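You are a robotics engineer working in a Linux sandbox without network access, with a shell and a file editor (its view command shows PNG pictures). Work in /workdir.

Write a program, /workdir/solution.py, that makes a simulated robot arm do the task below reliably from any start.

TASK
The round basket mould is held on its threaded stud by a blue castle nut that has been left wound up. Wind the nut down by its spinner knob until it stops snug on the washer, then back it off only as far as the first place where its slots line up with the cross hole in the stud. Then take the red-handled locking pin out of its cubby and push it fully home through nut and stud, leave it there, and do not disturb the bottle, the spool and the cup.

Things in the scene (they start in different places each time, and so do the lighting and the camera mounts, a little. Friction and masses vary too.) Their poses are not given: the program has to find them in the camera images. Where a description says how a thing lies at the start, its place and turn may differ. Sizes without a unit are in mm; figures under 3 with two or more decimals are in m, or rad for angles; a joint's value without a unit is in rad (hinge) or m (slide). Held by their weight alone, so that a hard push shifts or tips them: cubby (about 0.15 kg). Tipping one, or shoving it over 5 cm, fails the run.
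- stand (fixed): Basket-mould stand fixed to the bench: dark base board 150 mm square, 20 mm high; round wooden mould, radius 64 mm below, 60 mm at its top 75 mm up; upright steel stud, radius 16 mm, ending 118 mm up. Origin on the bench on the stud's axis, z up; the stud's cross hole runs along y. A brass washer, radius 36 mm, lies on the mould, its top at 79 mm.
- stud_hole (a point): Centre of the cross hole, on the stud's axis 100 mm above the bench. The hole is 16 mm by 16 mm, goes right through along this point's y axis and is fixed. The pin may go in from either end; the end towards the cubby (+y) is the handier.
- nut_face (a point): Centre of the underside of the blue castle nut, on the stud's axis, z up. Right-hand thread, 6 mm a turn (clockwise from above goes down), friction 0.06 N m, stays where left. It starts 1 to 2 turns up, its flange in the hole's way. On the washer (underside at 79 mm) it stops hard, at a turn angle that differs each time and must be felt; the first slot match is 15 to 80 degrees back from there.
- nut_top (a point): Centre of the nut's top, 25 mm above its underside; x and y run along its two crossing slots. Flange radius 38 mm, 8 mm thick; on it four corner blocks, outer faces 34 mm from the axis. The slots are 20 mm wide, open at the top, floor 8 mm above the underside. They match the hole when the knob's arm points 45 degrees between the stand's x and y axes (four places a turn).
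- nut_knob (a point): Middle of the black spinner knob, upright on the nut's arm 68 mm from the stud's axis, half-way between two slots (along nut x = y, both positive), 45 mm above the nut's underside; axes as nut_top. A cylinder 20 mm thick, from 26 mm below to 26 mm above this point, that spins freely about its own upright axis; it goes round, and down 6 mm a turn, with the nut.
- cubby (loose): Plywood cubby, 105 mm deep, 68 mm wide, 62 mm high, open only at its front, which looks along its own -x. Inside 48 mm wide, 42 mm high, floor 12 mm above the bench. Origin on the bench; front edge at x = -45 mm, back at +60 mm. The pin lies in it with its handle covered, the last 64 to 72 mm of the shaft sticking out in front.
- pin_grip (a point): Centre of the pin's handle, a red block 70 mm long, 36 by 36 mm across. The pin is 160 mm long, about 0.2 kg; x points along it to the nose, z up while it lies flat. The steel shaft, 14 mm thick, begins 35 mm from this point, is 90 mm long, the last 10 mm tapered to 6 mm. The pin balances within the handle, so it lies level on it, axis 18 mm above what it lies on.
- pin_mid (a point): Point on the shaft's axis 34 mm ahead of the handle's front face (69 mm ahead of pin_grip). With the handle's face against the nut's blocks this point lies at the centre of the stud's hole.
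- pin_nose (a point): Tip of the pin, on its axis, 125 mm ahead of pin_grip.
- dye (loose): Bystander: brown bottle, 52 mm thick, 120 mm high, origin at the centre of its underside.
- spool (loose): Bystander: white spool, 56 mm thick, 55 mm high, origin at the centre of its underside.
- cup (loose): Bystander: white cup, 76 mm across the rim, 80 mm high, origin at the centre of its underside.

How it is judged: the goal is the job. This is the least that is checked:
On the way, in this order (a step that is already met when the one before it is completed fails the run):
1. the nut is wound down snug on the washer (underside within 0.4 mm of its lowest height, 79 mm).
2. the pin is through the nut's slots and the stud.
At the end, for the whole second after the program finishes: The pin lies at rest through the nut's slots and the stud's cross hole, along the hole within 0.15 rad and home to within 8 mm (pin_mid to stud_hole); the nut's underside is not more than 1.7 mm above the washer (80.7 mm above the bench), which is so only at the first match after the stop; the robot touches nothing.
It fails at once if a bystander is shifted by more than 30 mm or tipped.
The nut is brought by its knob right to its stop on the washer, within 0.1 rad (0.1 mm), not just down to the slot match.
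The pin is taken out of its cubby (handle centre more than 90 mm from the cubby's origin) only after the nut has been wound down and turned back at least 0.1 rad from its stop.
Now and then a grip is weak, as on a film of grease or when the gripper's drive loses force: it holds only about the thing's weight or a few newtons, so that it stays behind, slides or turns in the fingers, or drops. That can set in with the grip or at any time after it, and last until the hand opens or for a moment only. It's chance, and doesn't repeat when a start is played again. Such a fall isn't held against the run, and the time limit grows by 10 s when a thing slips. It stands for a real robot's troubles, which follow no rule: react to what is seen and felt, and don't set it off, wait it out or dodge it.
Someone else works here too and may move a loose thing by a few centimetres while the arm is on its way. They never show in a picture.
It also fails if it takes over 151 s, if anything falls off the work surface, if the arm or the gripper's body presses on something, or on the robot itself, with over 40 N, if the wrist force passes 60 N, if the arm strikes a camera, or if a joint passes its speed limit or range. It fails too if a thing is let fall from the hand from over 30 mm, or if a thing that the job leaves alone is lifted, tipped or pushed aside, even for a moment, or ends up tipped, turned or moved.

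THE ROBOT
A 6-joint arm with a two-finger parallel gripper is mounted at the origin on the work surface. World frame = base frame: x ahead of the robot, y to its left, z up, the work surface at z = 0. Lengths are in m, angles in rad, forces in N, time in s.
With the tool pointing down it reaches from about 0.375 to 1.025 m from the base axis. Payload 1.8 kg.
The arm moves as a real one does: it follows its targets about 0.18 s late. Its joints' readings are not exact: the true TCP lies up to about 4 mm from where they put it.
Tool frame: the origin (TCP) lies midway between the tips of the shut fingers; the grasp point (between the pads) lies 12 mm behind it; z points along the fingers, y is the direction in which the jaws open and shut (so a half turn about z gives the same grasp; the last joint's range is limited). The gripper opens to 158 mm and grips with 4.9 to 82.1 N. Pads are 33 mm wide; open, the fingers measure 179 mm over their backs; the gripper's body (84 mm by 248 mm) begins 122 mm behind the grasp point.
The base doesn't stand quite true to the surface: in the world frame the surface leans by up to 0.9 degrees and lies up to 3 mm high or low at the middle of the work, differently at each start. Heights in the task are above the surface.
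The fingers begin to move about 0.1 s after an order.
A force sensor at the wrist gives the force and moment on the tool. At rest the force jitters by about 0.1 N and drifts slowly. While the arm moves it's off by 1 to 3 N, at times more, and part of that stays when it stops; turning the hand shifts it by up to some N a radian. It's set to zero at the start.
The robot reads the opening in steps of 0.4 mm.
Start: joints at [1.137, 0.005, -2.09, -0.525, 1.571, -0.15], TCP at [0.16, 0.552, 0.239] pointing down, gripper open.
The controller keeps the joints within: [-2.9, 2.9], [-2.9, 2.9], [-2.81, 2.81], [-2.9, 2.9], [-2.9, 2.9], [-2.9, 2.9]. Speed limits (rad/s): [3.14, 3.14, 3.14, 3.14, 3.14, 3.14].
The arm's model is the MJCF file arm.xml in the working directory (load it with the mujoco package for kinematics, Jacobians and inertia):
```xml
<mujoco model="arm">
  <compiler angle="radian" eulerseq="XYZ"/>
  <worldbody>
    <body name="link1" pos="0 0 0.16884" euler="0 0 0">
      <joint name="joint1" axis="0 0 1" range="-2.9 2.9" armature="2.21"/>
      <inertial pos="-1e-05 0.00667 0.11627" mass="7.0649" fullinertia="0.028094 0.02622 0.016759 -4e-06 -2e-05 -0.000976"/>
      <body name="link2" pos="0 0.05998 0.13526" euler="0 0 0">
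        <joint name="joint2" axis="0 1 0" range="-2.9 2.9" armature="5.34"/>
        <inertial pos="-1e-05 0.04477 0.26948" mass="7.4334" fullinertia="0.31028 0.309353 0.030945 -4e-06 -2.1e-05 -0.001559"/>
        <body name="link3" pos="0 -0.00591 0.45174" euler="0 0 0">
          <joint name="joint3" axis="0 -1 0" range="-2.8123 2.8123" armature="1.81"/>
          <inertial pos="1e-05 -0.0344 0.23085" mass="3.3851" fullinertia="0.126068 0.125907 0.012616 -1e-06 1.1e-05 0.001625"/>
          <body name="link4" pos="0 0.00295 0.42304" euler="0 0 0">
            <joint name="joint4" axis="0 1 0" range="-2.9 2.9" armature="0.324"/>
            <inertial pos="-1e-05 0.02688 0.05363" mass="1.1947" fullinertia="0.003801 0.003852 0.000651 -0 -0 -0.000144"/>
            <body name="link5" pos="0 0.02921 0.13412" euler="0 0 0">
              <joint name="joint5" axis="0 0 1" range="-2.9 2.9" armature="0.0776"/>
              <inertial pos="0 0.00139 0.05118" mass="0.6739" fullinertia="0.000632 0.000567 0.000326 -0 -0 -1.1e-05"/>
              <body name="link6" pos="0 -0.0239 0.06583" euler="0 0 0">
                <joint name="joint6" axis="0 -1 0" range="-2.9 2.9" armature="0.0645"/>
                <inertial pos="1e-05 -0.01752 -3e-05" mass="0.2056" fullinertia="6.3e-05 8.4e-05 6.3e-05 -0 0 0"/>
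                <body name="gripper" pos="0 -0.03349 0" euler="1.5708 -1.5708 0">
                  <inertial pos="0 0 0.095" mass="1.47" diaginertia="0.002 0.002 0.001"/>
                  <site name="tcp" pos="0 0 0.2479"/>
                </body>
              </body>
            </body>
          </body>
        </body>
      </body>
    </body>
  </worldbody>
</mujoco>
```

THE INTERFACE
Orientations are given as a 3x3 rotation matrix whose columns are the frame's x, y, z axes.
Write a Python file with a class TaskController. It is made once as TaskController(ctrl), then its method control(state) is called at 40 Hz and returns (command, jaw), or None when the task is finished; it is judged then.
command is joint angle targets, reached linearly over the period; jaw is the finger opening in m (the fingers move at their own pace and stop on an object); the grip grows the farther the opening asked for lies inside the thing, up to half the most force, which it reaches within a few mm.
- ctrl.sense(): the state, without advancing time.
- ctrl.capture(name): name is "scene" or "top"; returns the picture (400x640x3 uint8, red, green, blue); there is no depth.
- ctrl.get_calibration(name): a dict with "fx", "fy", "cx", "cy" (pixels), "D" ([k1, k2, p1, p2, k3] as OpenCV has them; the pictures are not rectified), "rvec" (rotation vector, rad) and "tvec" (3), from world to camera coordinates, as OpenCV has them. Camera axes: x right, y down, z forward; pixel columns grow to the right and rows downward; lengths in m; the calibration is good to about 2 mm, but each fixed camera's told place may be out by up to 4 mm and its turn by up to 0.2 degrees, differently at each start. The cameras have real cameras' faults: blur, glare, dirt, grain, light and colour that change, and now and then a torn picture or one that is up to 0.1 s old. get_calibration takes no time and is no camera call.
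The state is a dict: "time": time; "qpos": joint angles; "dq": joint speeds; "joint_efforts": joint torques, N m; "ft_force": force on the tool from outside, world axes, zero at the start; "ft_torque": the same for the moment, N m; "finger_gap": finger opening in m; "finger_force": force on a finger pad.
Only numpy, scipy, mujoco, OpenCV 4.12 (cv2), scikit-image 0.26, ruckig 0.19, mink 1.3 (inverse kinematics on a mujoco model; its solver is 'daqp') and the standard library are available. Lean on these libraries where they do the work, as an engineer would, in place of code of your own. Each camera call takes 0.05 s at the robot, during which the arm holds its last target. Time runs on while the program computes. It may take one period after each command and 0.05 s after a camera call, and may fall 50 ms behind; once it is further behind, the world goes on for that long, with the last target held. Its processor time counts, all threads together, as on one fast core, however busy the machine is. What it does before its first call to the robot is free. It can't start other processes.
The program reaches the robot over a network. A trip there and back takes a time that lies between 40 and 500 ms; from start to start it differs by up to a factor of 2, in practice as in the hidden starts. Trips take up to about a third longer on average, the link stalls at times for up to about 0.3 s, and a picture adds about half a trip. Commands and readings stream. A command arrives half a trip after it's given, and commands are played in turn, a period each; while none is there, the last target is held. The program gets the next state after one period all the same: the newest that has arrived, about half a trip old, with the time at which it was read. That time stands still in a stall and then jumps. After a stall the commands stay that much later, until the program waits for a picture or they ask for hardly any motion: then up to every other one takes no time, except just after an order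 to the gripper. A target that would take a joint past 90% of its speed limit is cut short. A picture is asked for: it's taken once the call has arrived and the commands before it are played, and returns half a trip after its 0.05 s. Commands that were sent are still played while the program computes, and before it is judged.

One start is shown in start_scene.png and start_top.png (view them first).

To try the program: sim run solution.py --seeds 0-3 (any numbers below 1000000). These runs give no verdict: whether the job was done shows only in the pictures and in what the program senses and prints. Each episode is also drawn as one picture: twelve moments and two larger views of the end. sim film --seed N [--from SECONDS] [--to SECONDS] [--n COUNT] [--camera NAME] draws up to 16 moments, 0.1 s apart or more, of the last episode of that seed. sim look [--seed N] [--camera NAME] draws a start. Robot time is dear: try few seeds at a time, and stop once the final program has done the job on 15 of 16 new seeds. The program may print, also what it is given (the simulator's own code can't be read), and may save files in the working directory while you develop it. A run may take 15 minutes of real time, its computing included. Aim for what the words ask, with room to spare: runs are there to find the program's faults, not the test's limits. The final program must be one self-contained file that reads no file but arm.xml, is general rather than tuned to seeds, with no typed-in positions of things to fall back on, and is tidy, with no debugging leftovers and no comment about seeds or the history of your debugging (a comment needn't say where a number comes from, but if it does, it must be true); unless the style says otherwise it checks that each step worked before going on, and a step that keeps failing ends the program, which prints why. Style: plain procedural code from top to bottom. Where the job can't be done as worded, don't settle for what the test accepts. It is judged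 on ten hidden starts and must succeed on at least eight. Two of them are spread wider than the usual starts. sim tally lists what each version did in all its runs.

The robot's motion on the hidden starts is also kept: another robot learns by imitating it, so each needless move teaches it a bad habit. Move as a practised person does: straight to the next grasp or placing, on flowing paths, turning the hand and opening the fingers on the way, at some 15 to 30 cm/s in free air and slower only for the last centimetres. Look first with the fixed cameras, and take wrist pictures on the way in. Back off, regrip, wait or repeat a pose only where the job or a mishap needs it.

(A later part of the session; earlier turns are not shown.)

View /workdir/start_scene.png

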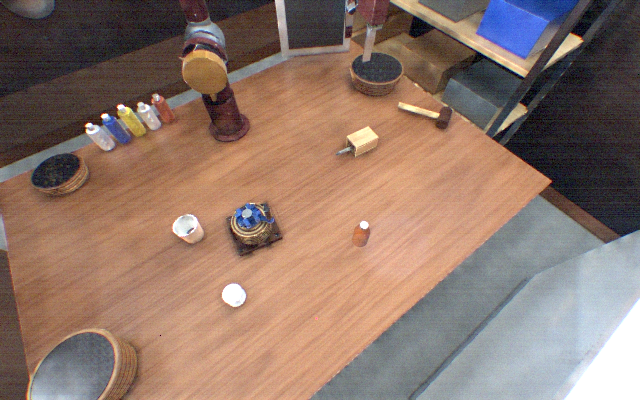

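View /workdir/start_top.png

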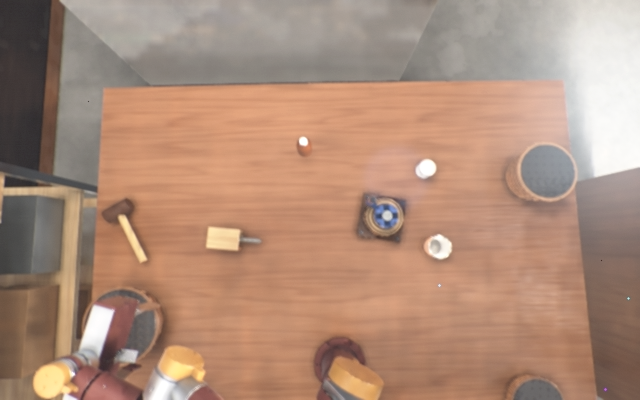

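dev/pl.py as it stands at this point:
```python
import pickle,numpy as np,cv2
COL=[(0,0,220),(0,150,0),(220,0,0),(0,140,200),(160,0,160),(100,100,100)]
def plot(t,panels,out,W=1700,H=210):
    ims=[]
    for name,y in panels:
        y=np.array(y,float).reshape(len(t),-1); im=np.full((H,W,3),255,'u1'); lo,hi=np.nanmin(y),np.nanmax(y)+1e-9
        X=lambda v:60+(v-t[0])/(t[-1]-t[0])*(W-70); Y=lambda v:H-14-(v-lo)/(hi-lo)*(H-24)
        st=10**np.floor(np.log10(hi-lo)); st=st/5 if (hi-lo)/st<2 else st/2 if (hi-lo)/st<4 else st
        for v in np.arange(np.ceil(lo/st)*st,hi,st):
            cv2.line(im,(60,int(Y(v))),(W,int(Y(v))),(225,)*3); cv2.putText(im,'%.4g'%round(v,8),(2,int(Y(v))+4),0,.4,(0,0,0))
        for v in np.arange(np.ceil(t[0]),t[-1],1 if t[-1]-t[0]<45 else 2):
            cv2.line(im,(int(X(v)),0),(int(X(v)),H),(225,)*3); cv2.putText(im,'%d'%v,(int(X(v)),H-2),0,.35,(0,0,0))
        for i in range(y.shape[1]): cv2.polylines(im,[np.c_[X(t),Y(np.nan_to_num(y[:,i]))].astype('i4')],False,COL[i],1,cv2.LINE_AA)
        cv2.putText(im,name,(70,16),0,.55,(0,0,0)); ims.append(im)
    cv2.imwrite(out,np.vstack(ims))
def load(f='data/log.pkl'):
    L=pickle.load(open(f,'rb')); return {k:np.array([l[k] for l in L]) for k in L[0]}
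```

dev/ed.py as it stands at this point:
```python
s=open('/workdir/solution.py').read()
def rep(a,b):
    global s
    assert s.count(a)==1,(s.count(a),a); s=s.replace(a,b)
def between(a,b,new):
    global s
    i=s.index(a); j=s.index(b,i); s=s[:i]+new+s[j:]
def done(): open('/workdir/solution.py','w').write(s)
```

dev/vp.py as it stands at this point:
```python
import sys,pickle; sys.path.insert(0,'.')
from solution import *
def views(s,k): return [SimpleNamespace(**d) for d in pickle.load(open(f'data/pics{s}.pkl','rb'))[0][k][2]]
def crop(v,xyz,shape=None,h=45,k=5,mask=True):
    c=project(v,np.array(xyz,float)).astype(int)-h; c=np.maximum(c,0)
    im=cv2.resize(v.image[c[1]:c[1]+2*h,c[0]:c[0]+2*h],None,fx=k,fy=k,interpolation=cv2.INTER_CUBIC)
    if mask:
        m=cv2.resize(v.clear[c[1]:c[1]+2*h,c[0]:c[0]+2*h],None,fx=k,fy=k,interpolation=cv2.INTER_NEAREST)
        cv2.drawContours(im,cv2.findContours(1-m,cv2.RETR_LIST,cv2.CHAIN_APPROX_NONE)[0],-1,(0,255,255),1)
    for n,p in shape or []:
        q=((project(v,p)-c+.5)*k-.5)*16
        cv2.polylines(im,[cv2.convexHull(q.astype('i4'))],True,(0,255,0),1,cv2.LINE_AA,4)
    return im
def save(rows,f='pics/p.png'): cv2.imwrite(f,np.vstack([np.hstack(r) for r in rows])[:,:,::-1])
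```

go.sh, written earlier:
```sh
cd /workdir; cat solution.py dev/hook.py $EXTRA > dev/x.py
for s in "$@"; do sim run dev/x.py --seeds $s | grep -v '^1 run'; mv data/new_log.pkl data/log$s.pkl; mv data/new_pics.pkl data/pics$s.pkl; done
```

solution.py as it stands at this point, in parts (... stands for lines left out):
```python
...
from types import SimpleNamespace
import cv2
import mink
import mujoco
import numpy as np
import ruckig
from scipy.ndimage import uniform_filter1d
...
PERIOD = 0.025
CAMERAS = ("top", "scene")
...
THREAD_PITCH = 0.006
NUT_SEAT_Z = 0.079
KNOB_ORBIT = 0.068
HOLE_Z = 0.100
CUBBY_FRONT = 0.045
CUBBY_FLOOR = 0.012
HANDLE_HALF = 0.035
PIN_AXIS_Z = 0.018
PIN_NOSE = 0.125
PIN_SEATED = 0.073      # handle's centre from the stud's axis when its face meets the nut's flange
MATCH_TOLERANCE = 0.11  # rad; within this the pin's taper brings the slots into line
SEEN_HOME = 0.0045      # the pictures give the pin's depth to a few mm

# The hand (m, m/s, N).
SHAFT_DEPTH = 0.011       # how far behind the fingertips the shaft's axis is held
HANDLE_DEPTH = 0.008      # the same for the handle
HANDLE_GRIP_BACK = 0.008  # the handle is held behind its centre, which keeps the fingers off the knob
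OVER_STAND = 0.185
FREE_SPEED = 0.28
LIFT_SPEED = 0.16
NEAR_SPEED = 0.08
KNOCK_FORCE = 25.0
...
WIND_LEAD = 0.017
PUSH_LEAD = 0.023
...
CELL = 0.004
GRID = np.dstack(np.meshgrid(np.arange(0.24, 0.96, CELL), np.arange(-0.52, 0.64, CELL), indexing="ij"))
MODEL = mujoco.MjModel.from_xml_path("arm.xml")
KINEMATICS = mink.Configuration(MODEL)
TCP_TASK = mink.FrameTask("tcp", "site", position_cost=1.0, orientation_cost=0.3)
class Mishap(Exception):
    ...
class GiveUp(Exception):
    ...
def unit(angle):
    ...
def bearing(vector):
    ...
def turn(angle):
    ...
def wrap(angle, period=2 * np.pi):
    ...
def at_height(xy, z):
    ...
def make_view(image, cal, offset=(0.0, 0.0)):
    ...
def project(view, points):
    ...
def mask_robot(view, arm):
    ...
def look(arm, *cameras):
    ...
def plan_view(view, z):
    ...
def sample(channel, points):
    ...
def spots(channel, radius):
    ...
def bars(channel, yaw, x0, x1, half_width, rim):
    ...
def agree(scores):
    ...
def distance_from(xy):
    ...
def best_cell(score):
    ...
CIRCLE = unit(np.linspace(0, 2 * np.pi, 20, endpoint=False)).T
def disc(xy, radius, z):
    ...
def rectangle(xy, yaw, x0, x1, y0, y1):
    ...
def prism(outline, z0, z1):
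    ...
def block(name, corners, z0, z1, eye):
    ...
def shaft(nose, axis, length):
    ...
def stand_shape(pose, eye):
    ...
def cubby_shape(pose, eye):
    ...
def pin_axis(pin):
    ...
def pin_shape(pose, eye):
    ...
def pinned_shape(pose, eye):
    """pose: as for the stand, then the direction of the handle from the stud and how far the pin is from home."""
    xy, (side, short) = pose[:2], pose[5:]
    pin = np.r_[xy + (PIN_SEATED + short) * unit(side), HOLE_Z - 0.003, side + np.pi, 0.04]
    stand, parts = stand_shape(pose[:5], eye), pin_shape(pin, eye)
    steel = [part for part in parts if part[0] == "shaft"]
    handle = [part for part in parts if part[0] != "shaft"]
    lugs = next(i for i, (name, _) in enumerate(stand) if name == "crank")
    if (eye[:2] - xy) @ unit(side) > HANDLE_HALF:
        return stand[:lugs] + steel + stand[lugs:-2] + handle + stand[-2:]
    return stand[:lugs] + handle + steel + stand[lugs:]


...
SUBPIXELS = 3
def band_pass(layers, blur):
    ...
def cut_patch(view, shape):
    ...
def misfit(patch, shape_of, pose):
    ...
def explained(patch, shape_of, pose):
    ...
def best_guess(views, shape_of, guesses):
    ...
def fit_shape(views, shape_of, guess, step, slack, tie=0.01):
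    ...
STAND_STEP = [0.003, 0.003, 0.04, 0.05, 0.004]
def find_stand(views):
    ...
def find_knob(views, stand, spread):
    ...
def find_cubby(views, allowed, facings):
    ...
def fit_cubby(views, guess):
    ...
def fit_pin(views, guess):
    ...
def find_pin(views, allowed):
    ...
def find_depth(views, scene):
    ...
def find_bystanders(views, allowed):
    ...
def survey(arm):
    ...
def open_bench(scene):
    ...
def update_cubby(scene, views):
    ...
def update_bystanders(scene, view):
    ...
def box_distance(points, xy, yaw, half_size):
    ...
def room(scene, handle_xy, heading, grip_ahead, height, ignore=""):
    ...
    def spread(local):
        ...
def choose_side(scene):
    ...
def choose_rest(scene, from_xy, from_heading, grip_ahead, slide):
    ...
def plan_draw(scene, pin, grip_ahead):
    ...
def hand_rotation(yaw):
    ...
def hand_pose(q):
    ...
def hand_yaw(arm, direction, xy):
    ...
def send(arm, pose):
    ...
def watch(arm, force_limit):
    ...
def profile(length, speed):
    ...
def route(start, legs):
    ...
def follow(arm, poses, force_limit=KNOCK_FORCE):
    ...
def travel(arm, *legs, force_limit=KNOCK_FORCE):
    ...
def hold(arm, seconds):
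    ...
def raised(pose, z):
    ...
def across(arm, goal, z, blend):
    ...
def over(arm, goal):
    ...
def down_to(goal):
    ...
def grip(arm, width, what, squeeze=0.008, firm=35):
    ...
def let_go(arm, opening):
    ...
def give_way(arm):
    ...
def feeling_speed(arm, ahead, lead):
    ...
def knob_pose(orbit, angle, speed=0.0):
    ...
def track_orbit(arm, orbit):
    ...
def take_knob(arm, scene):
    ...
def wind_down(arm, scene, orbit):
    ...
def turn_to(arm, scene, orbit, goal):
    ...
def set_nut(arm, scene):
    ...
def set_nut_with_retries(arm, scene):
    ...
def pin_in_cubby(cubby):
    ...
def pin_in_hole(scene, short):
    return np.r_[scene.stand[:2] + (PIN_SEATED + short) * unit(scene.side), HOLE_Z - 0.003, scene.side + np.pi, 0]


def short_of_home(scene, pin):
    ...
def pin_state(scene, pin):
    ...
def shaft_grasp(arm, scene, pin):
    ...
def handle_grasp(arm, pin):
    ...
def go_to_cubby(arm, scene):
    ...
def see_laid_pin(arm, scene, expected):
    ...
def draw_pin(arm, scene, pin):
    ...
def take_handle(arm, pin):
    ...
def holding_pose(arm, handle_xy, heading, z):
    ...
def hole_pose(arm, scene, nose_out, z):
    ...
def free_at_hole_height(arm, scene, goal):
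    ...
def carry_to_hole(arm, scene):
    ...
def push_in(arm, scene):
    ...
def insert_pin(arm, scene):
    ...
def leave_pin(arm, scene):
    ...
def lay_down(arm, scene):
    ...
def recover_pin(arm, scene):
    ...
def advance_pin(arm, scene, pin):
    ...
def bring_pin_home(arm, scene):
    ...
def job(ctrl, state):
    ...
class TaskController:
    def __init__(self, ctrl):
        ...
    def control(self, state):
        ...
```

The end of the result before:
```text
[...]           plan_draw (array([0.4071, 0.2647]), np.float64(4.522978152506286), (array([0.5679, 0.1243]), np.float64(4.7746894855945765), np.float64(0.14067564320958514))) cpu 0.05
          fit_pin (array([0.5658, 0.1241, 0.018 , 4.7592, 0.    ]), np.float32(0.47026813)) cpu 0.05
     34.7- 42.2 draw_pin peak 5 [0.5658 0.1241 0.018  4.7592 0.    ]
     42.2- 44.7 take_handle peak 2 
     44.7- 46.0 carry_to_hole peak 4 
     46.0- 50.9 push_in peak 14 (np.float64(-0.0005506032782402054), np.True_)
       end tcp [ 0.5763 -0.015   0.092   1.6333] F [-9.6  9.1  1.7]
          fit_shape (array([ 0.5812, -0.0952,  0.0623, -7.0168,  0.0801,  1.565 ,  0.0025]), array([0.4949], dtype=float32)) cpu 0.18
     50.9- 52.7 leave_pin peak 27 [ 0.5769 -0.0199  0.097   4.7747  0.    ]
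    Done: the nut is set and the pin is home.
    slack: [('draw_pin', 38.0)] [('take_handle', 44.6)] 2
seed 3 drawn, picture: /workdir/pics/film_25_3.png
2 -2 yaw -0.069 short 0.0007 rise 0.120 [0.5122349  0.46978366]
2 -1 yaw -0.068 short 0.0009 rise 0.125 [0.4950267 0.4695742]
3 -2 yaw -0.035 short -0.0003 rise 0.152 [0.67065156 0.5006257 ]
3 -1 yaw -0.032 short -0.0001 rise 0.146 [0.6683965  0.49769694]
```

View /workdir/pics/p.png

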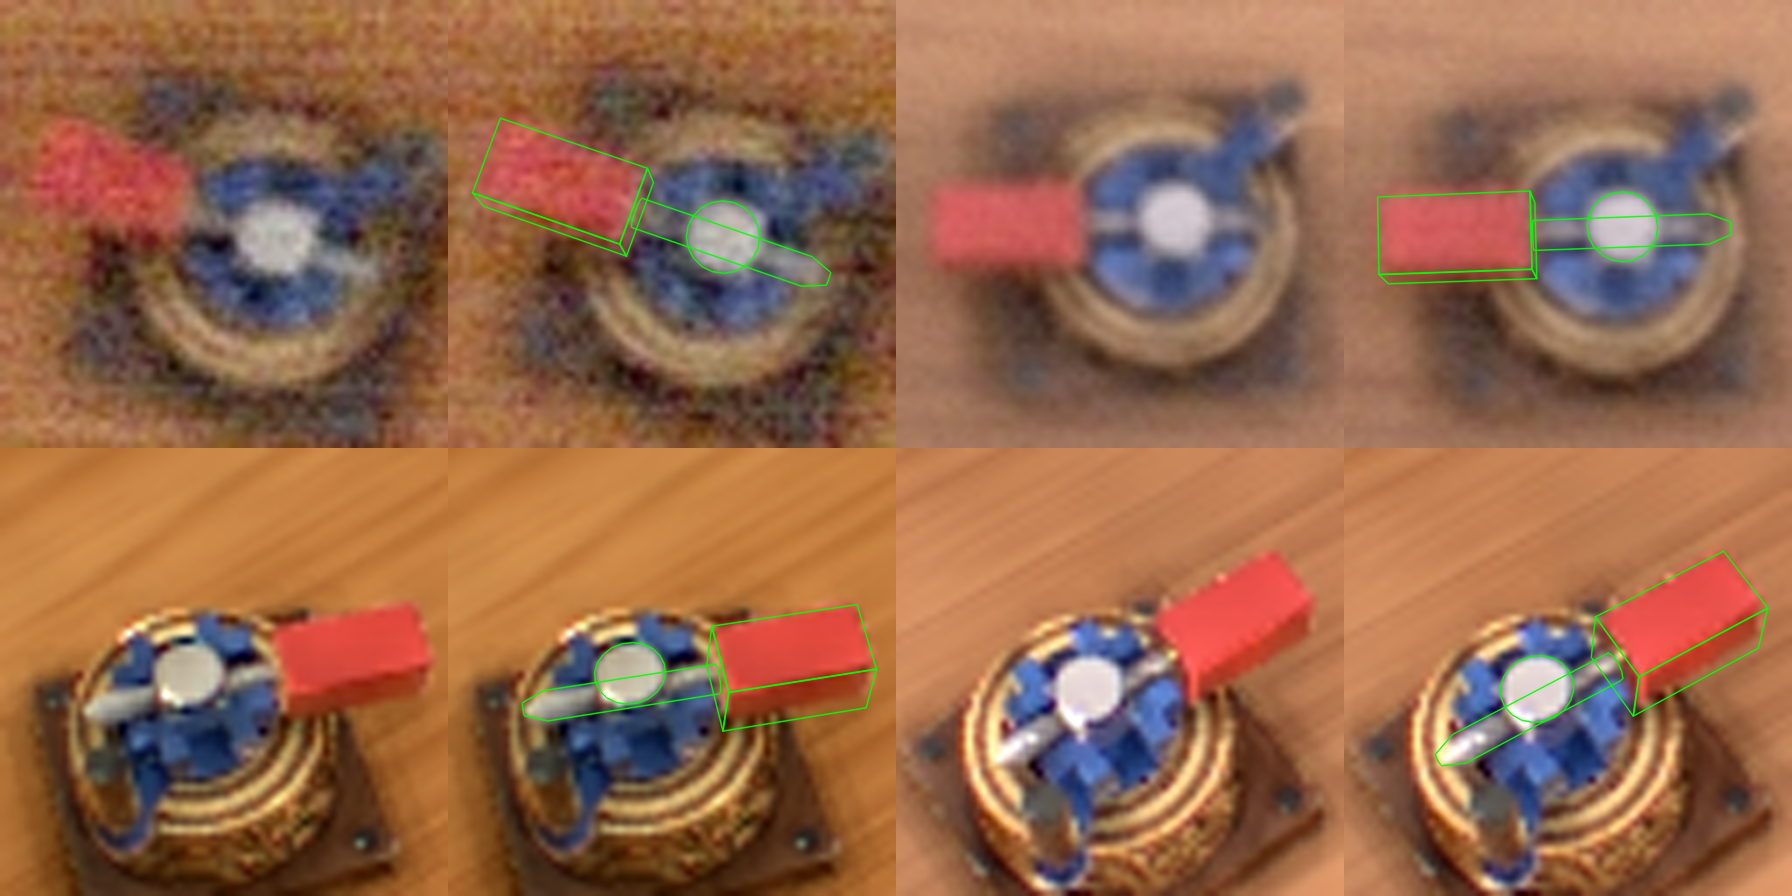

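```bash
cd /workdir; cat > dev/sag.py <<'E'

_bph=bring_pin_home
def bring_pin_home(arm,scene):
    yield from _bph(arm,scene)
    arm.jaw=0.0; yaw=arm.pose[3]-np.pi/2
    for d in (0,.056,.076,.096):
        xy=scene.stand[:2]+d*unit(scene.side)
        yield from travel(arm,(raised(arm.pose,max(arm.pose[2],.135)),.1,0),(np.r_[xy,max(arm.pose[2],.135),yaw],.15,0),(np.r_[xy,.124-d*.06,yaw],.05,0)); yield from hold(arm,1.3)
        f0=arm.force[2]; i=len(_LOG); z=arm.pose[2]
        while arm.force[2]-f0<1.5 and z>.095:
            z-=.003*PERIOD; yield from send(arm,raised(arm.pose,z))
        yield from send(arm,raised(arm.pose,z+.006)); yield from hold(arm,.6)
        F=np.array([l['ft_force'][2]-f0 for l in _LOG[i:]]); Z=np.array([l['tcp'][2] for l in _LOG[i:]])
        print('touch',d,[(f,round(float(Z[np.argmax(F>f)]*1e3),2)) for f in (1,2,4,6) if F.max()>f])
E
EXTRA=dev/sag.py bash dev/go.sh 3 | tail -14
```

```text
          choose_side 1.633096832004783 cpu 0.00
          plan_draw (array([0.4065, 0.2651]), np.float64(4.535595358711855), (array([0.5678, 0.1243]), np.float64(4.7746894855945765), np.float64(0.1404334264548391))) cpu 0.05
          fit_pin (array([0.5658, 0.1245, 0.018 , 4.7586, 0.    ]), np.float32(0.6130945)) cpu 0.03
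     33.7- 41.0 draw_pin peak 5 [0.5658 0.1245 0.018  4.7586 0.    ]
     41.0- 43.3 take_handle peak 2 
     43.3- 44.6 carry_to_hole peak 6 
     44.6- 49.4 push_in peak 14 (np.float64(-0.0007180400664345624), np.True_)
       end tcp [ 0.5763 -0.0152  0.0919  1.6336] F [-9.5  9.2  2.4]
          fit_shape (array([ 0.5812, -0.095 ,  0.0623, -7.0351,  0.0801,  1.5652,  0.0028]), array([0.509], dtype=float32)) cpu 0.31
     49.4- 51.1 leave_pin peak 27 [ 0.5768 -0.0197  0.097   4.7747  0.    ]
    touch 0 [(1, 116.15), (2, 116.12), (4, 116.11), (6, 116.09)]
    Stopped: the hand met something.
    slack: [('draw_pin', 36.9)] [('', 61.1)] 30
seed 3 drawn, picture: /workdir/pics/film_26_3.png
```

```bash
cd /workdir; python - <<'E'
import sys; sys.path.insert(0,'dev')
from pl import *
L=load('data/log3.pkl')
for i in range(len(L['time'])-130,len(L['time']),8): print(L['time'][i].round(2),(L['cmd'][i]*1e3).round(1),(L['tcp'][i]*1e3).round(1),L['ft_force'][i].round(1))
E
```

```text
57.82 [581.5 -95.3 121.6  62.3] [581.5 -95.5 123.6  62.1] [ 0.1 -0.7 -0.2]
58.09 [581.5 -95.3 121.   62.3] [581.5 -95.5 122.7  62.1] [ 0.2 -0.5 -0.3]
58.22 [581.5 -95.3 120.4  62.3] [581.5 -95.5 122.3  62.1] [ 0.1 -0.1  0.1]
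58.48 [581.5 -95.3 119.8  62.3] [581.5 -95.5 121.6  62.1] [ 0.3 -0.1  0. ]
58.62 [581.5 -95.3 119.2  62.3] [581.5 -95.5 121.2  62.1] [ 0.4 -0.5  0. ]
58.88 [581.5 -95.3 118.6  62.3] [581.5 -95.5 120.4  62.1] [ 0.  -0.1 -0.3]
59.04 [581.5 -95.3 118.   62.3] [581.5 -95.5 120.   62.1] [ 0.4 -0.4 -0.3]
59.27 [581.5 -95.3 117.4  62.3] [581.5 -95.5 119.3  62.1] [ 0.5 -0.1  0. ]
59.48 [581.5 -95.3 116.8  62.3] [581.5 -95.5 118.8  62.1] [ 0.3 -0.4 -0.3]
59.66 [581.5 -95.3 116.2  62.3] [581.5 -95.5 118.3  62.1] [ 0.5 -0.3  0.1]
59.89 [581.5 -95.3 115.6  62.3] [581.5 -95.5 117.6  62.1] [-0.  -0.1  0.1]
60.09 [581.5 -95.3 115.   62.3] [581.5 -95.5 117.   62.1] [ 0.4 -0.1  0.1]
60.19 [581.5 -95.3 114.4  62.3] [581.5 -95.5 116.7  62.1] [ 0.6 -0.2  0. ]
60.47 [581.5 -95.3 119.9  62.3] [581.6 -95.5 116.1  62.2] [-2.4  0.3  3.1]
60.68 [581.5 -95.3 119.9  62.3] [581.6 -95.5 116.1  62.5] [-8.6  1.9 11.1]
60.85 [581.5 -95.3 119.9  62.3] [581.6 -95.5 116.   62.6] [-12.3   2.9  16.7]
61.03 [581.5 -95.3 119.9  62.3] [581.6 -95.5 116.   62.7] [-15.5   3.8  20.4]
```

```bash
cd /workdir; sed -i 's/raised(arm.pose,z+.006))/raised(arm.pose,z+.014))/; s/,.05,0)); yield from hold(arm,1.3)/,.05,0),force_limit=58); yield from hold(arm,1.3)/; s/z-=.003\*PERIOD/z-=.002*PERIOD/; s/\.124-d\*\.06/.121-d*.05/; s/f0<1.5/f0<1.2/' dev/sag.py; EXTRA=dev/sag.py bash dev/go.sh 3 | tail -9
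```

```text
          fit_shape (array([ 0.5812, -0.0951,  0.0623, -7.0355,  0.0801,  1.5643,  0.0024]), array([0.4981], dtype=float32)) cpu 0.15
     48.7- 50.4 leave_pin peak 27 [ 0.5768 -0.02    0.097   4.7747  0.    ]
    touch 0 [(1, 116.14), (2, 116.15), (4, 116.12), (6, 116.1)]
    touch 0.056 [(1, 113.18), (2, 112.79), (4, 112.6)]
    touch 0.076 [(1, 112.31), (2, 111.82)]
    touch 0.096 [(1, 110.31), (2, 109.87)]
    Done: the nut is set and the pin is home.
    slack: [('draw_pin', 36.0)] [('', 81.0)] 158
seed 3 drawn, picture: /workdir/pics/film_27_3.png
```

```bash
cd /workdir; python - <<'E'
import sys; sys.path.insert(0,'dev')
from ed import *
rep("HOLE_Z - 0.003, side + np.pi, 0.04]","HOLE_Z - PIN_SEATED * PIN_SAG, side + np.pi, PIN_SAG]")
rep("HOLE_Z - 0.003, scene.side + np.pi, 0]","HOLE_Z - PIN_SEATED * PIN_SAG, scene.side + np.pi, 0]")
rep("MATCH_TOLERANCE = 0.11","PIN_SAG = 0.07          # rad; the play in the hole lets the handle hang by this\nMATCH_TOLERANCE = 0.11")
done()
E
cat > dev/fault.py <<'E'

_F={'on':None,'done':set(),'n':0}
_control=TaskController.control
def _ctl(self,state):
    r=_control(self,state)
    if r is None or not _LOG: return r
    q,jaw=r; tag=_TAG[-1]; l=_LOG[-1]
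    if _F['on'] and jaw>_F['jaw0']+.003: _F['on']=None
    for name,(tg,cond,val,dur) in FAULTS.items():
        if name not in _F['done'] and tag==tg and not _F['on'] and cond(l):
            _F.update(on=name,jaw0=jaw,n=0); _F['done'].add(name); print('%.1f INJECT'%_t(),name); break
    if _F['on']:
        _F['n']+=1
        if _F['n']<=FAULTS[_F['on']][3]: jaw=FAULTS[_F['on']][2]
        else: _F['on']=None
    return q,jaw
TaskController.control=_ctl
def _since(tag,pred=lambda l:True):
    n=0
    for l in reversed(_LOG):
        if l['tag']!=tag or not pred(l): break
        n+=1
    return n
ALL=dict(knob=('wind_down',lambda l:_since('wind_down')>260,.06,999),
 half=('draw_pin',lambda l:_since('draw_pin',lambda l:l['finger_force']>35)>20,.03,999),
 droop=('carry_to_hole',lambda l:l['cmd'][2]>.05,.0362,8),
 drop=('carry_to_hole',lambda l:l['cmd'][2]>.09,.05,999),
 late=('push_in',lambda l:_since('push_in')>48,.05,999),
 deep=('push_in',lambda l:_since('push_in')>120,.0364,999))
E
f(){ (cat dev/fault.py; echo "FAULTS={k:ALL[k] for k in '$2'.split()}") > dev/f.py; EXTRA=dev/f.py bash dev/go.sh $1; }; f 9 "knob half droop"; f 8 "drop late"
```

```text
seed 9: ran (99.11 s, 2.51 s of it while the program computed)
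  peaks (forces smoothed over 0.04 s; joint_speed as a share of its limit): {'wrist_N': 25.85, 'joint_speed': 0.45}
  printed:
          find_stand (array([ 0.5007, -0.0272,  0.19  ,  0.2753,  0.0855]), array([0.601 , 0.5405], dtype=float32)) cpu 0.35
          find_cubby (array([ 0.6036,  0.2663,  3.8828,  0.1117, -0.0035, -0.0021]), np.float32(0.66728127)) cpu 0.43
      0.0-  6.5 take_knob peak 5 
    12.9 INJECT knob
    At the nut: the grip slipped; trying again.
          find_knob -6.365996783533581 cpu 0.16
     16.4- 20.6 take_knob peak 5 
     20.6- 25.6 wind_down peak 12 -7.391829842846321
       turns 1.220 true z 86.3 seen z 85.5  centre err [-0.7 -0.8] backoff deg 29.4
     25.6- 28.7 turn_to peak 26 
     16.4- 28.9 set_nut peak 26 
       match -6.878588900621237 [ 0.4999 -0.0273  0.19   -6.9177  0.0795]
          find_knob -6.8434751101450955 cpu 0.06
          find_cubby (array([ 0.6025,  0.2659,  3.8811,  0.1108, -0.0041, -0.0035]), np.float32(0.6759062)) cpu 0.09
     28.9- 31.1 go_to_cubby peak 6 
          choose_side 1.7607908967506931 cpu 0.00
          plan_draw (array([0.5306, 0.2053]), np.float64(3.8776570305285136), (array([0.4583, 0.1887]), np.float64(4.9023835503404865), np.float64(0.09574356159892636))) cpu 0.05
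    35.0 INJECT half
    With the pin: the grip slipped; trying again.
          fit_pin (array([0.5369, 0.2223, 0.024 , 0.5731, 0.0901]), np.float32(0.22540808)) cpu 0.12
          find_pin [0.5369 0.2223 0.024  0.5731 0.0901] cpu 0.32
          find_knob -6.839529987472331 cpu 0.15
     35.6- 39.8 recover_pin peak 4 [0.5369 0.2223 0.024  0.5731 0.0901]
    With the pin: the fingers missed the handle; trying again.
          fit_pin (array([0.5701, 0.2536, 0.0202, 3.868 , 0.1205]), np.float32(0.2754562)) cpu 0.10
          find_pin [0.5701 0.2536 0.0202 3.868  0.1205] cpu 0.27
          find_knob -6.841054544776427 cpu 0.13
     45.6- 50.1 recover_pin peak 4 [0.5701 0.2536 0.0202 3.868  0.1205]
          plan_draw (array([0.5217, 0.2102]), np.float64(3.867975450975567), (array([0.4583, 0.1887]), np.float64(4.9023835503404865), np.float64(0.0918649161952864))) cpu 0.05
          fit_pin (array([0.4581, 0.1985, 0.018 , 4.8637, 0.    ]), np.float32(0.4058658)) cpu 0.02
          find_knob -6.8453715886097415 cpu 0.06
     50.1- 59.1 draw_pin peak 6 [0.4581 0.1985 0.018  4.8637 0.    ]
     59.1- 61.7 take_handle peak 2 
    62.2 INJECT droop
    With the pin: the grip went slack, so the pin may have turned in it; trying again.
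          fit_pin (array([0.4603, 0.19  , 0.018 , 4.8519, 0.    ]), np.float32(0.23148537)) cpu 0.03
    With the pin: the pin does not lie where it was put; trying again.
          fit_pin (array([0.4571, 0.1862, 0.015 , 4.7669, 0.0899]), np.float32(0.4742471)) cpu 0.07
          find_pin [0.4571 0.1862 0.015  4.7669 0.0899] cpu 0.22
          find_knob -6.84404208645986 cpu 0.11
     67.8- 72.6 recover_pin peak 4 [0.4571 0.1862 0.015  4.7669 0.0899]
     72.6- 78.2 take_handle peak 5 
    With the pin: the grip went slack, so the pin may have turned in it; trying again.
          fit_pin (array([0.4568, 0.1858, 0.0142, 4.7824, 0.0555]), np.float32(0.44927806)) cpu 0.08
          find_pin [0.4568 0.1858 0.0142 4.7824 0.0555] cpu 0.23
          find_knob -6.8432801997827 cpu 0.10
     78.4- 82.7 recover_pin peak 4 [0.4568 0.1858 0.0142 4.7824 0.0555]
     82.7- 88.3 take_handle peak 4 
     88.3- 89.6 carry_to_hole peak 7 
     89.6- 94.8 push_in peak 12 (np.float64(-0.0004938831997863546), np.True_)
       end tcp [0.4845 0.0517 0.0922 1.7617] F [-7.   8.6  1.6]
          fit_shape (array([ 0.5   , -0.0276,  0.19  , -6.8453,  0.0795,  1.7913,  0.0002]), array([0.4656], dtype=float32)) cpu 0.13
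     94.8- 96.5 leave_pin peak 25 [0.486  0.0446 0.0949 4.9024 0.    ]
    Done: the nut is set and the pin is home.
    slack: [('draw_pin', 34.4)] [('take_handle', 88.2)] 77
seed 9 drawn, picture: /workdir/pics/film_28_9.png
seed 8: ran (127.87 s, 4.04 s of it while the program computed)
  peaks (forces smoothed over 0.04 s; joint_speed as a share of its limit): {'wrist_N': 32.08, 'joint_speed': 0.52}
  printed:
          find_stand (array([ 0.4863, -0.0425,  0.2034,  0.119 ,  0.0846]), array([0.7629, 0.5548], dtype=float32)) cpu 0.26
          find_cubby (array([ 0.5292,  0.3352,  4.6775,  0.1156, -0.0043, -0.013 ]), np.float32(0.8113765)) cpu 0.25
      0.0-  7.0 take_knob peak 7 
      7.0- 21.2 wind_down peak 25 -7.865328834678866
       turns 1.271 true z 86.6 seen z 84.6  centre err [-2.5 -0.5] backoff deg 57.3
     21.2- 23.3 turn_to peak 33 
      0.0- 23.4 set_nut peak 33 
       match -6.865183489796961 [ 0.4838 -0.043   0.2034 -6.8577  0.08  ]
          find_knob -6.837810154958723 cpu 0.08
          find_cubby (array([ 0.5277,  0.3324,  4.6769,  0.1149, -0.0052, -0.0149]), np.float32(0.68993473)) cpu 0.10
     23.4- 25.9 go_to_cubby peak 5 
          choose_side 1.7741963075749696 cpu 0.00
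          plan_draw (array([0.521 , 0.2386]), np.float64(4.661971660412428), (array([0.4394, 0.1724]), np.float64(4.915788961164763), np.float64(0.07573409355053985))) cpu 0.06
          fit_pin (array([0.4423, 0.1758, 0.018 , 4.9013, 0.    ]), np.float32(0.5427276)) cpu 0.03
     25.9- 32.7 draw_pin peak 4 [0.4423 0.1758 0.018  4.9013 0.    ]
     32.7- 35.7 take_handle peak 1 
    36.5 INJECT drop
     35.7- 37.2 carry_to_hole peak 6 
    With the pin: the grip went slack, so the pin may have turned in it; trying again.
          fit_pin (array([0.4073, 0.1887, 0.0157, 4.3128, 0.1138]), np.float32(0.527684)) cpu 0.08
          find_pin [0.4073 0.1887 0.0157 4.3128 0.1138] cpu 0.24
          find_knob -6.835152798198835 cpu 0.10
     37.4- 41.3 recover_pin peak 4 [0.4073 0.1887 0.0157 4.3128 0.1138]
    With the pin: no firm grip on the handle; trying again.
          fit_pin (array([0.4084, 0.1885, 0.016 , 4.2602, 0.0457]), np.float32(0.5707105)) cpu 0.12
          find_pin [0.4084 0.1885 0.016  4.2602 0.0457] cpu 0.34
          find_knob -6.835330740338679 cpu 0.10
     49.7- 54.3 recover_pin peak 7 [0.4084 0.1885 0.016  4.2602 0.0457]
     54.3- 60.6 take_handle peak 5 
     60.6- 62.2 carry_to_hole peak 6 
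    63.4 INJECT late
    With the pin: the grip went slack, so the pin may have turned in it; trying again.
          fit_pin (array([ 0.4525,  0.1108,  0.0195,  1.6592, -0.5038]), np.float32(0.4155571)) cpu 0.07
          find_pin [ 0.4525  0.1108  0.0195  1.6592 -0.5038] cpu 0.20
          find_knob -6.8329268504476675 cpu 0.10
     64.1- 67.9 recover_pin peak 4 [ 0.4525  0.1108  0.0195  1.6592 -0.5038]
     67.9- 73.8 take_handle peak 4 
          fit_pin (array([ 0.4399,  0.1872,  0.018 , -1.377 ,  0.    ]), np.float32(0.3606748)) cpu 0.05
          find_knob -6.837559969879848 cpu 0.10
     73.8- 82.8 lay_down peak 6 [ 0.4399  0.1872  0.018  -1.377   0.    ]
     82.8- 85.9 take_handle peak 3 
     85.9- 87.1 carry_to_hole peak 6 
     87.1- 93.4 push_in peak 11 (np.float64(-0.00022438346159780326), np.True_)
       end tcp [ 0.4682  0.0362  0.0922 -1.3652] F [-2.  10.6  0.3]
          fit_shape (array([ 0.484 , -0.0435,  0.2034, -6.8478,  0.08  ,  1.8155,  0.0322]), array([0.4989], dtype=float32)) cpu 0.12
          fit_shape (array([ 0.4839, -0.0432,  0.2034, -6.8479,  0.08  ,  1.8151,  0.0251]), array([0.7688, 0.4966], dtype=float32)) cpu 0.47
    With the pin: the pin is not seen in the hole; trying again.
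          fit_pin (array([ 0.4626,  0.0903,  0.0107,  5.1293, -0.0922]), np.float32(0.10526097)) cpu 0.08
          find_pin [ 0.4626  0.0903  0.0107  5.1293 -0.0922] cpu 0.22
          find_knob -6.851479537552672 cpu 0.10
     95.2-101.3 recover_pin peak 5 [ 0.4626  0.0903  0.0107  5.1293 -0.0922]
    101.3-107.2 take_handle peak 5 
    107.2-109.9 carry_to_hole peak 7 
    109.9-115.9 push_in peak 11 (np.float64(0.0020517294006101514), np.True_)
       end tcp [ 0.4676  0.0384  0.0925 -1.365 ] F [-1.9 10.4  0.2]
          fit_shape (array([ 0.4842, -0.0432,  0.2034, -6.8638,  0.08  ,  1.846 ,  0.0325]), array([0.5024], dtype=float32)) cpu 0.16
          fit_shape (array([ 0.4839, -0.0431,  0.2034, -6.8596,  0.08  ,  1.8228,  0.0179]), array([0.761 , 0.4945], dtype=float32)) cpu 0.38
    With the pin: the pin is not seen in the hole; trying again.
          fit_pin (array([0.4583, 0.0886, 0.0103, 2.0041, 0.0259]), np.float32(0.49205774)) cpu 0.07
          find_pin [0.4583 0.0886 0.0103 2.0041 0.0259] cpu 0.21
          find_knob -6.865206251180223 cpu 0.10
    117.6-123.8 recover_pin peak 5 [0.4583 0.0886 0.0103 2.0041 0.0259]
    Stopped: the pin could not be brought home.
    slack: [('take_handle', 35.7)] [('take_handle', 107.2)] 5
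seed 8 drawn, picture: /workdir/pics/film_29_8.png
```

```bash
cd /workdir; cp data/pics9.pkl data/picsA.pkl; cp data/pics8.pkl data/picsB.pkl; cat > dev/fp.py <<'E'
import sys; sys.path.insert(0,'dev')
from vp import *
def cases(names):
    for s in names:
        P,E=pickle.load(open(f'data/pics{s}.pkl','rb'))
        for e in E:
            if e[0]=='find_pin': yield s,e[1],e[2],E
if __name__=='__main__':
    T=[]
    for s,k,p,E in cases(sys.argv[1:]):
        if p is None: continue
        T.append(np.vstack([crop(v,p[:3],pin_shape(p,v.eye),h=48,k=4) for v in views(s,k)]))
    T+=[T[0]*0]*(-len(T)%5)
    save([T[i:i+5] for i in range(0,len(T),5)])
E
python dev/fp.py A B
```

View /workdir/pics/p.png

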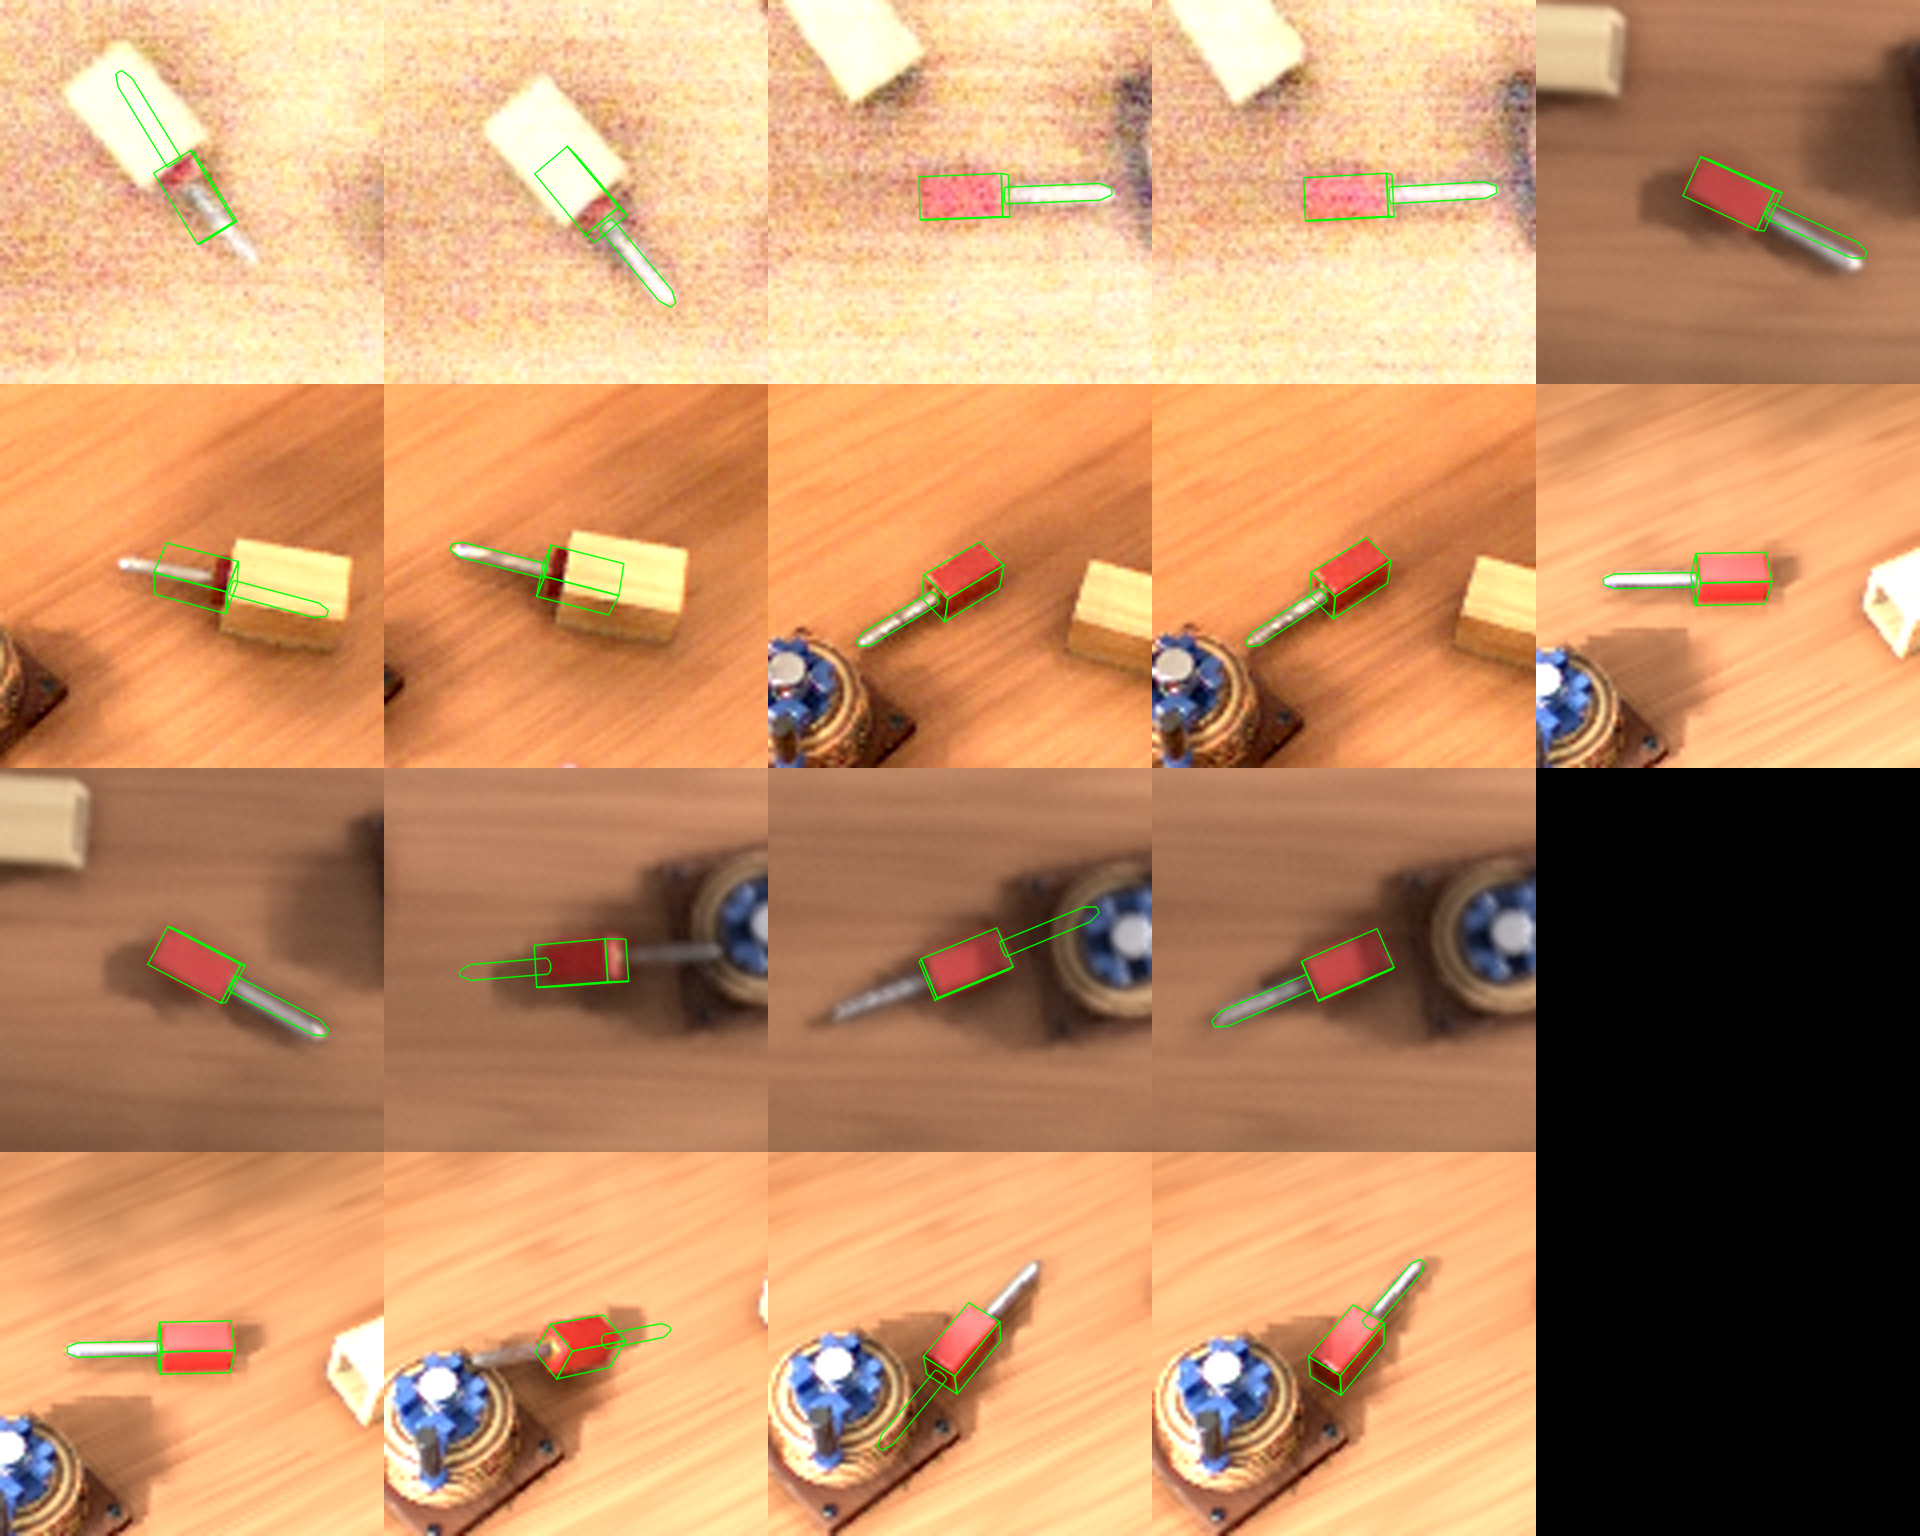

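```bash
cd /workdir; python - <<'E'
import sys; sys.path.insert(0,'dev')
from pl import *
L=load('data/log8.pkl')
for i in np.flatnonzero((L['time']>46.5)&(L['time']<50))[::6]: print(L['time'][i].round(2),(L['cmd'][i]*1e3).round(1),(L['tcp'][i]*1e3).round(1),L['ft_force'][i].round(1),L['jaw'][i],L['finger_gap'][i].round(4),L['finger_force'][i].round(1),L['qpos'][i][2].round(2))
import sys; sys.path.insert(0,'.')
from solution import *
arm=SimpleNamespace(q=np.array([1.137, 0.005, -2.09, -0.525, 1.571, -0.15]),jaw=0)
for r,z in [(.42,.008),(.40,.008),(.385,.008),(.35,.09),(.34,.09)]:
    for _ in range(20): next(send(arm,[r,0,z,1.5]))
    print(r,z,arm.q.round(2))
E
```

```text
46.51 [ 410.4  196.    10.5 1171.2] [ 417.4  195.6  133.6 1169.3] [1.6 1.4 0.7] 0.062 0.0619 0.0 -2.49
46.66 [ 410.4  196.    10.  1171.2] [ 417.8  195.9   94.8 1167.9] [2.  2.5 0.9] 0.062 0.0619 0.0 -2.52
46.81 [ 410.4  196.    10.  1171.2] [ 417.1  195.6   61.1 1167.4] [ 0.6  1.3 -1. ] 0.027999999999999997 0.0619 0.0 -2.55
46.94 [ 410.4  196.    10.  1171.2] [ 417.   195.6   41.8 1167.3] [-0.3  0.7 -1.6] 0.027999999999999997 0.0619 0.0 -2.55
47.08 [ 410.4  196.    10.  1171.2] [ 417.7  195.9   28.5 1167.4] [0.4 0.1 0.4] 0.027999999999999997 0.0619 0.0 -2.56
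47.11 [ 410.4  196.    10.  1171.2] [ 417.8  195.9   26.5 1167.4] [0.5 0.3 1. ] 0.027999999999999997 0.0619 0.0 -2.56
47.41 [ 410.4  196.    10.  1171.2] [ 413.2  196.    11.8 1169.2] [ 0.1  0.8 -0.4] 0.027999999999999997 0.0597 0.0 -2.57
47.51 [ 410.4  196.    10.  1171.2] [ 412.2  196.5   11.1 1170.6] [-0.5  0.6  1.4] 0.027999999999999997 0.038 40.9 -2.57
47.66 [ 410.4  196.    10.  1171.2] [ 412.1  196.5   11.2 1171.2] [1.2 0.2 1.7] 0.027999999999999997 0.038 38.2 -2.57
47.83 [ 410.4  196.    10.  1171.2] [ 412.1  196.5   11.2 1171.4] [ 1.5 -0.2  4. ] 0.027999999999999997 0.038 38.2 -2.57
47.88 [ 410.4  196.    10.  1171.2] [ 412.1  196.5   11.2 1171.4] [ 1.5 -0.   4.5] 0.027999999999999997 0.038 38.2 -2.57
48.0 [ 410.4  196.    10.  1171.2] [ 412.1  196.5   11.2 1171.2] [ 1.8 -0.4  6. ] 0.027999999999999997 0.038 38.2 -2.57
48.29 [ 410.4  196.    10.  1171.2] [ 412.1  196.5   11.2 1171.2] [ 1.8 -0.2  6.5] 0.027999999999999997 0.038 38.2 -2.57
48.42 [ 410.4  196.    10.  1171.2] [ 412.1  196.5   11.1 1171.1] [ 1.7 -0.1  6. ] 0.027999999999999997 0.038 38.2 -2.57
48.57 [ 410.4  196.    10.  1171.2] [ 412.1  196.5   11.1 1171.2] [ 1.6 -0.1  6. ] 0.027999999999999997 0.038 38.2 -2.57
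48.72 [ 410.4  196.    10.  1171.2] [ 412.1  196.5   11.1 1171.2] [ 1.6 -0.2  6.6] 0.027999999999999997 0.038 38.2 -2.57
48.88 [ 410.4  196.    10.  1171.2] [ 412.1  196.5   11.1 1171.2] [ 1.6 -0.1  6.3] 0.027999999999999997 0.038 38.2 -2.57
49.01 [ 410.4  196.    10.  1171.2] [ 412.1  196.5   11.2 1171.2] [ 1.8 -0.3  6.3] 0.027999999999999997 0.038 38.2 -2.57
49.13 [ 410.4  196.    10.  1171.2] [ 412.1  196.5   11.2 1171.1] [ 1.7 -0.4  6.1] 0.027999999999999997 0.038 38.2 -2.57
49.28 [ 410.4  196.    10.  1171.2] [ 412.1  196.5   11.1 1171.2] [ 1.8 -0.1  6.3] 0.027999999999999997 0.038 38.2 -2.57
49.46 [ 410.4  196.    10.  1171.2] [ 412.1  196.5   11.1 1171.2] [ 1.5 -0.2  6.3] 0.027999999999999997 0.038 38.2 -2.57
49.61 [ 410.4  196.    10.  1171.2] [ 412.1  196.5   11.1 1171.2] [ 1.6 -0.2  6. ] 0.027999999999999997 0.038 38.2 -2.57
49.76 [ 410.4  196.    10.  1171.2] [ 412.1  196.5   11.1 1171.1] [ 1.6 -0.1  6. ] 0.027999999999999997 0.038 38.2 -2.57
49.95 [ 410.4  196.    10.  1171.2] [ 412.1  196.5   11.2 1171.2] [ 1.6 -0.   6.4] 0.027999999999999997 0.038 38.2 -2.57
0.42 0.008 [-0.21  0.33 -2.66 -1.42  1.57 -1.71]
0.4 0.008 [-0.22  0.32 -2.71 -1.45  1.57 -1.72]
0.385 0.008 [-0.23  0.31 -2.74 -1.48  1.57 -1.73]
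0.35 0.09 [-0.25 -0.22 -2.76 -0.97  1.57 -1.75]
0.34 0.09 [-0.26 -0.26 -2.78 -0.96  1.57 -1.76]
```

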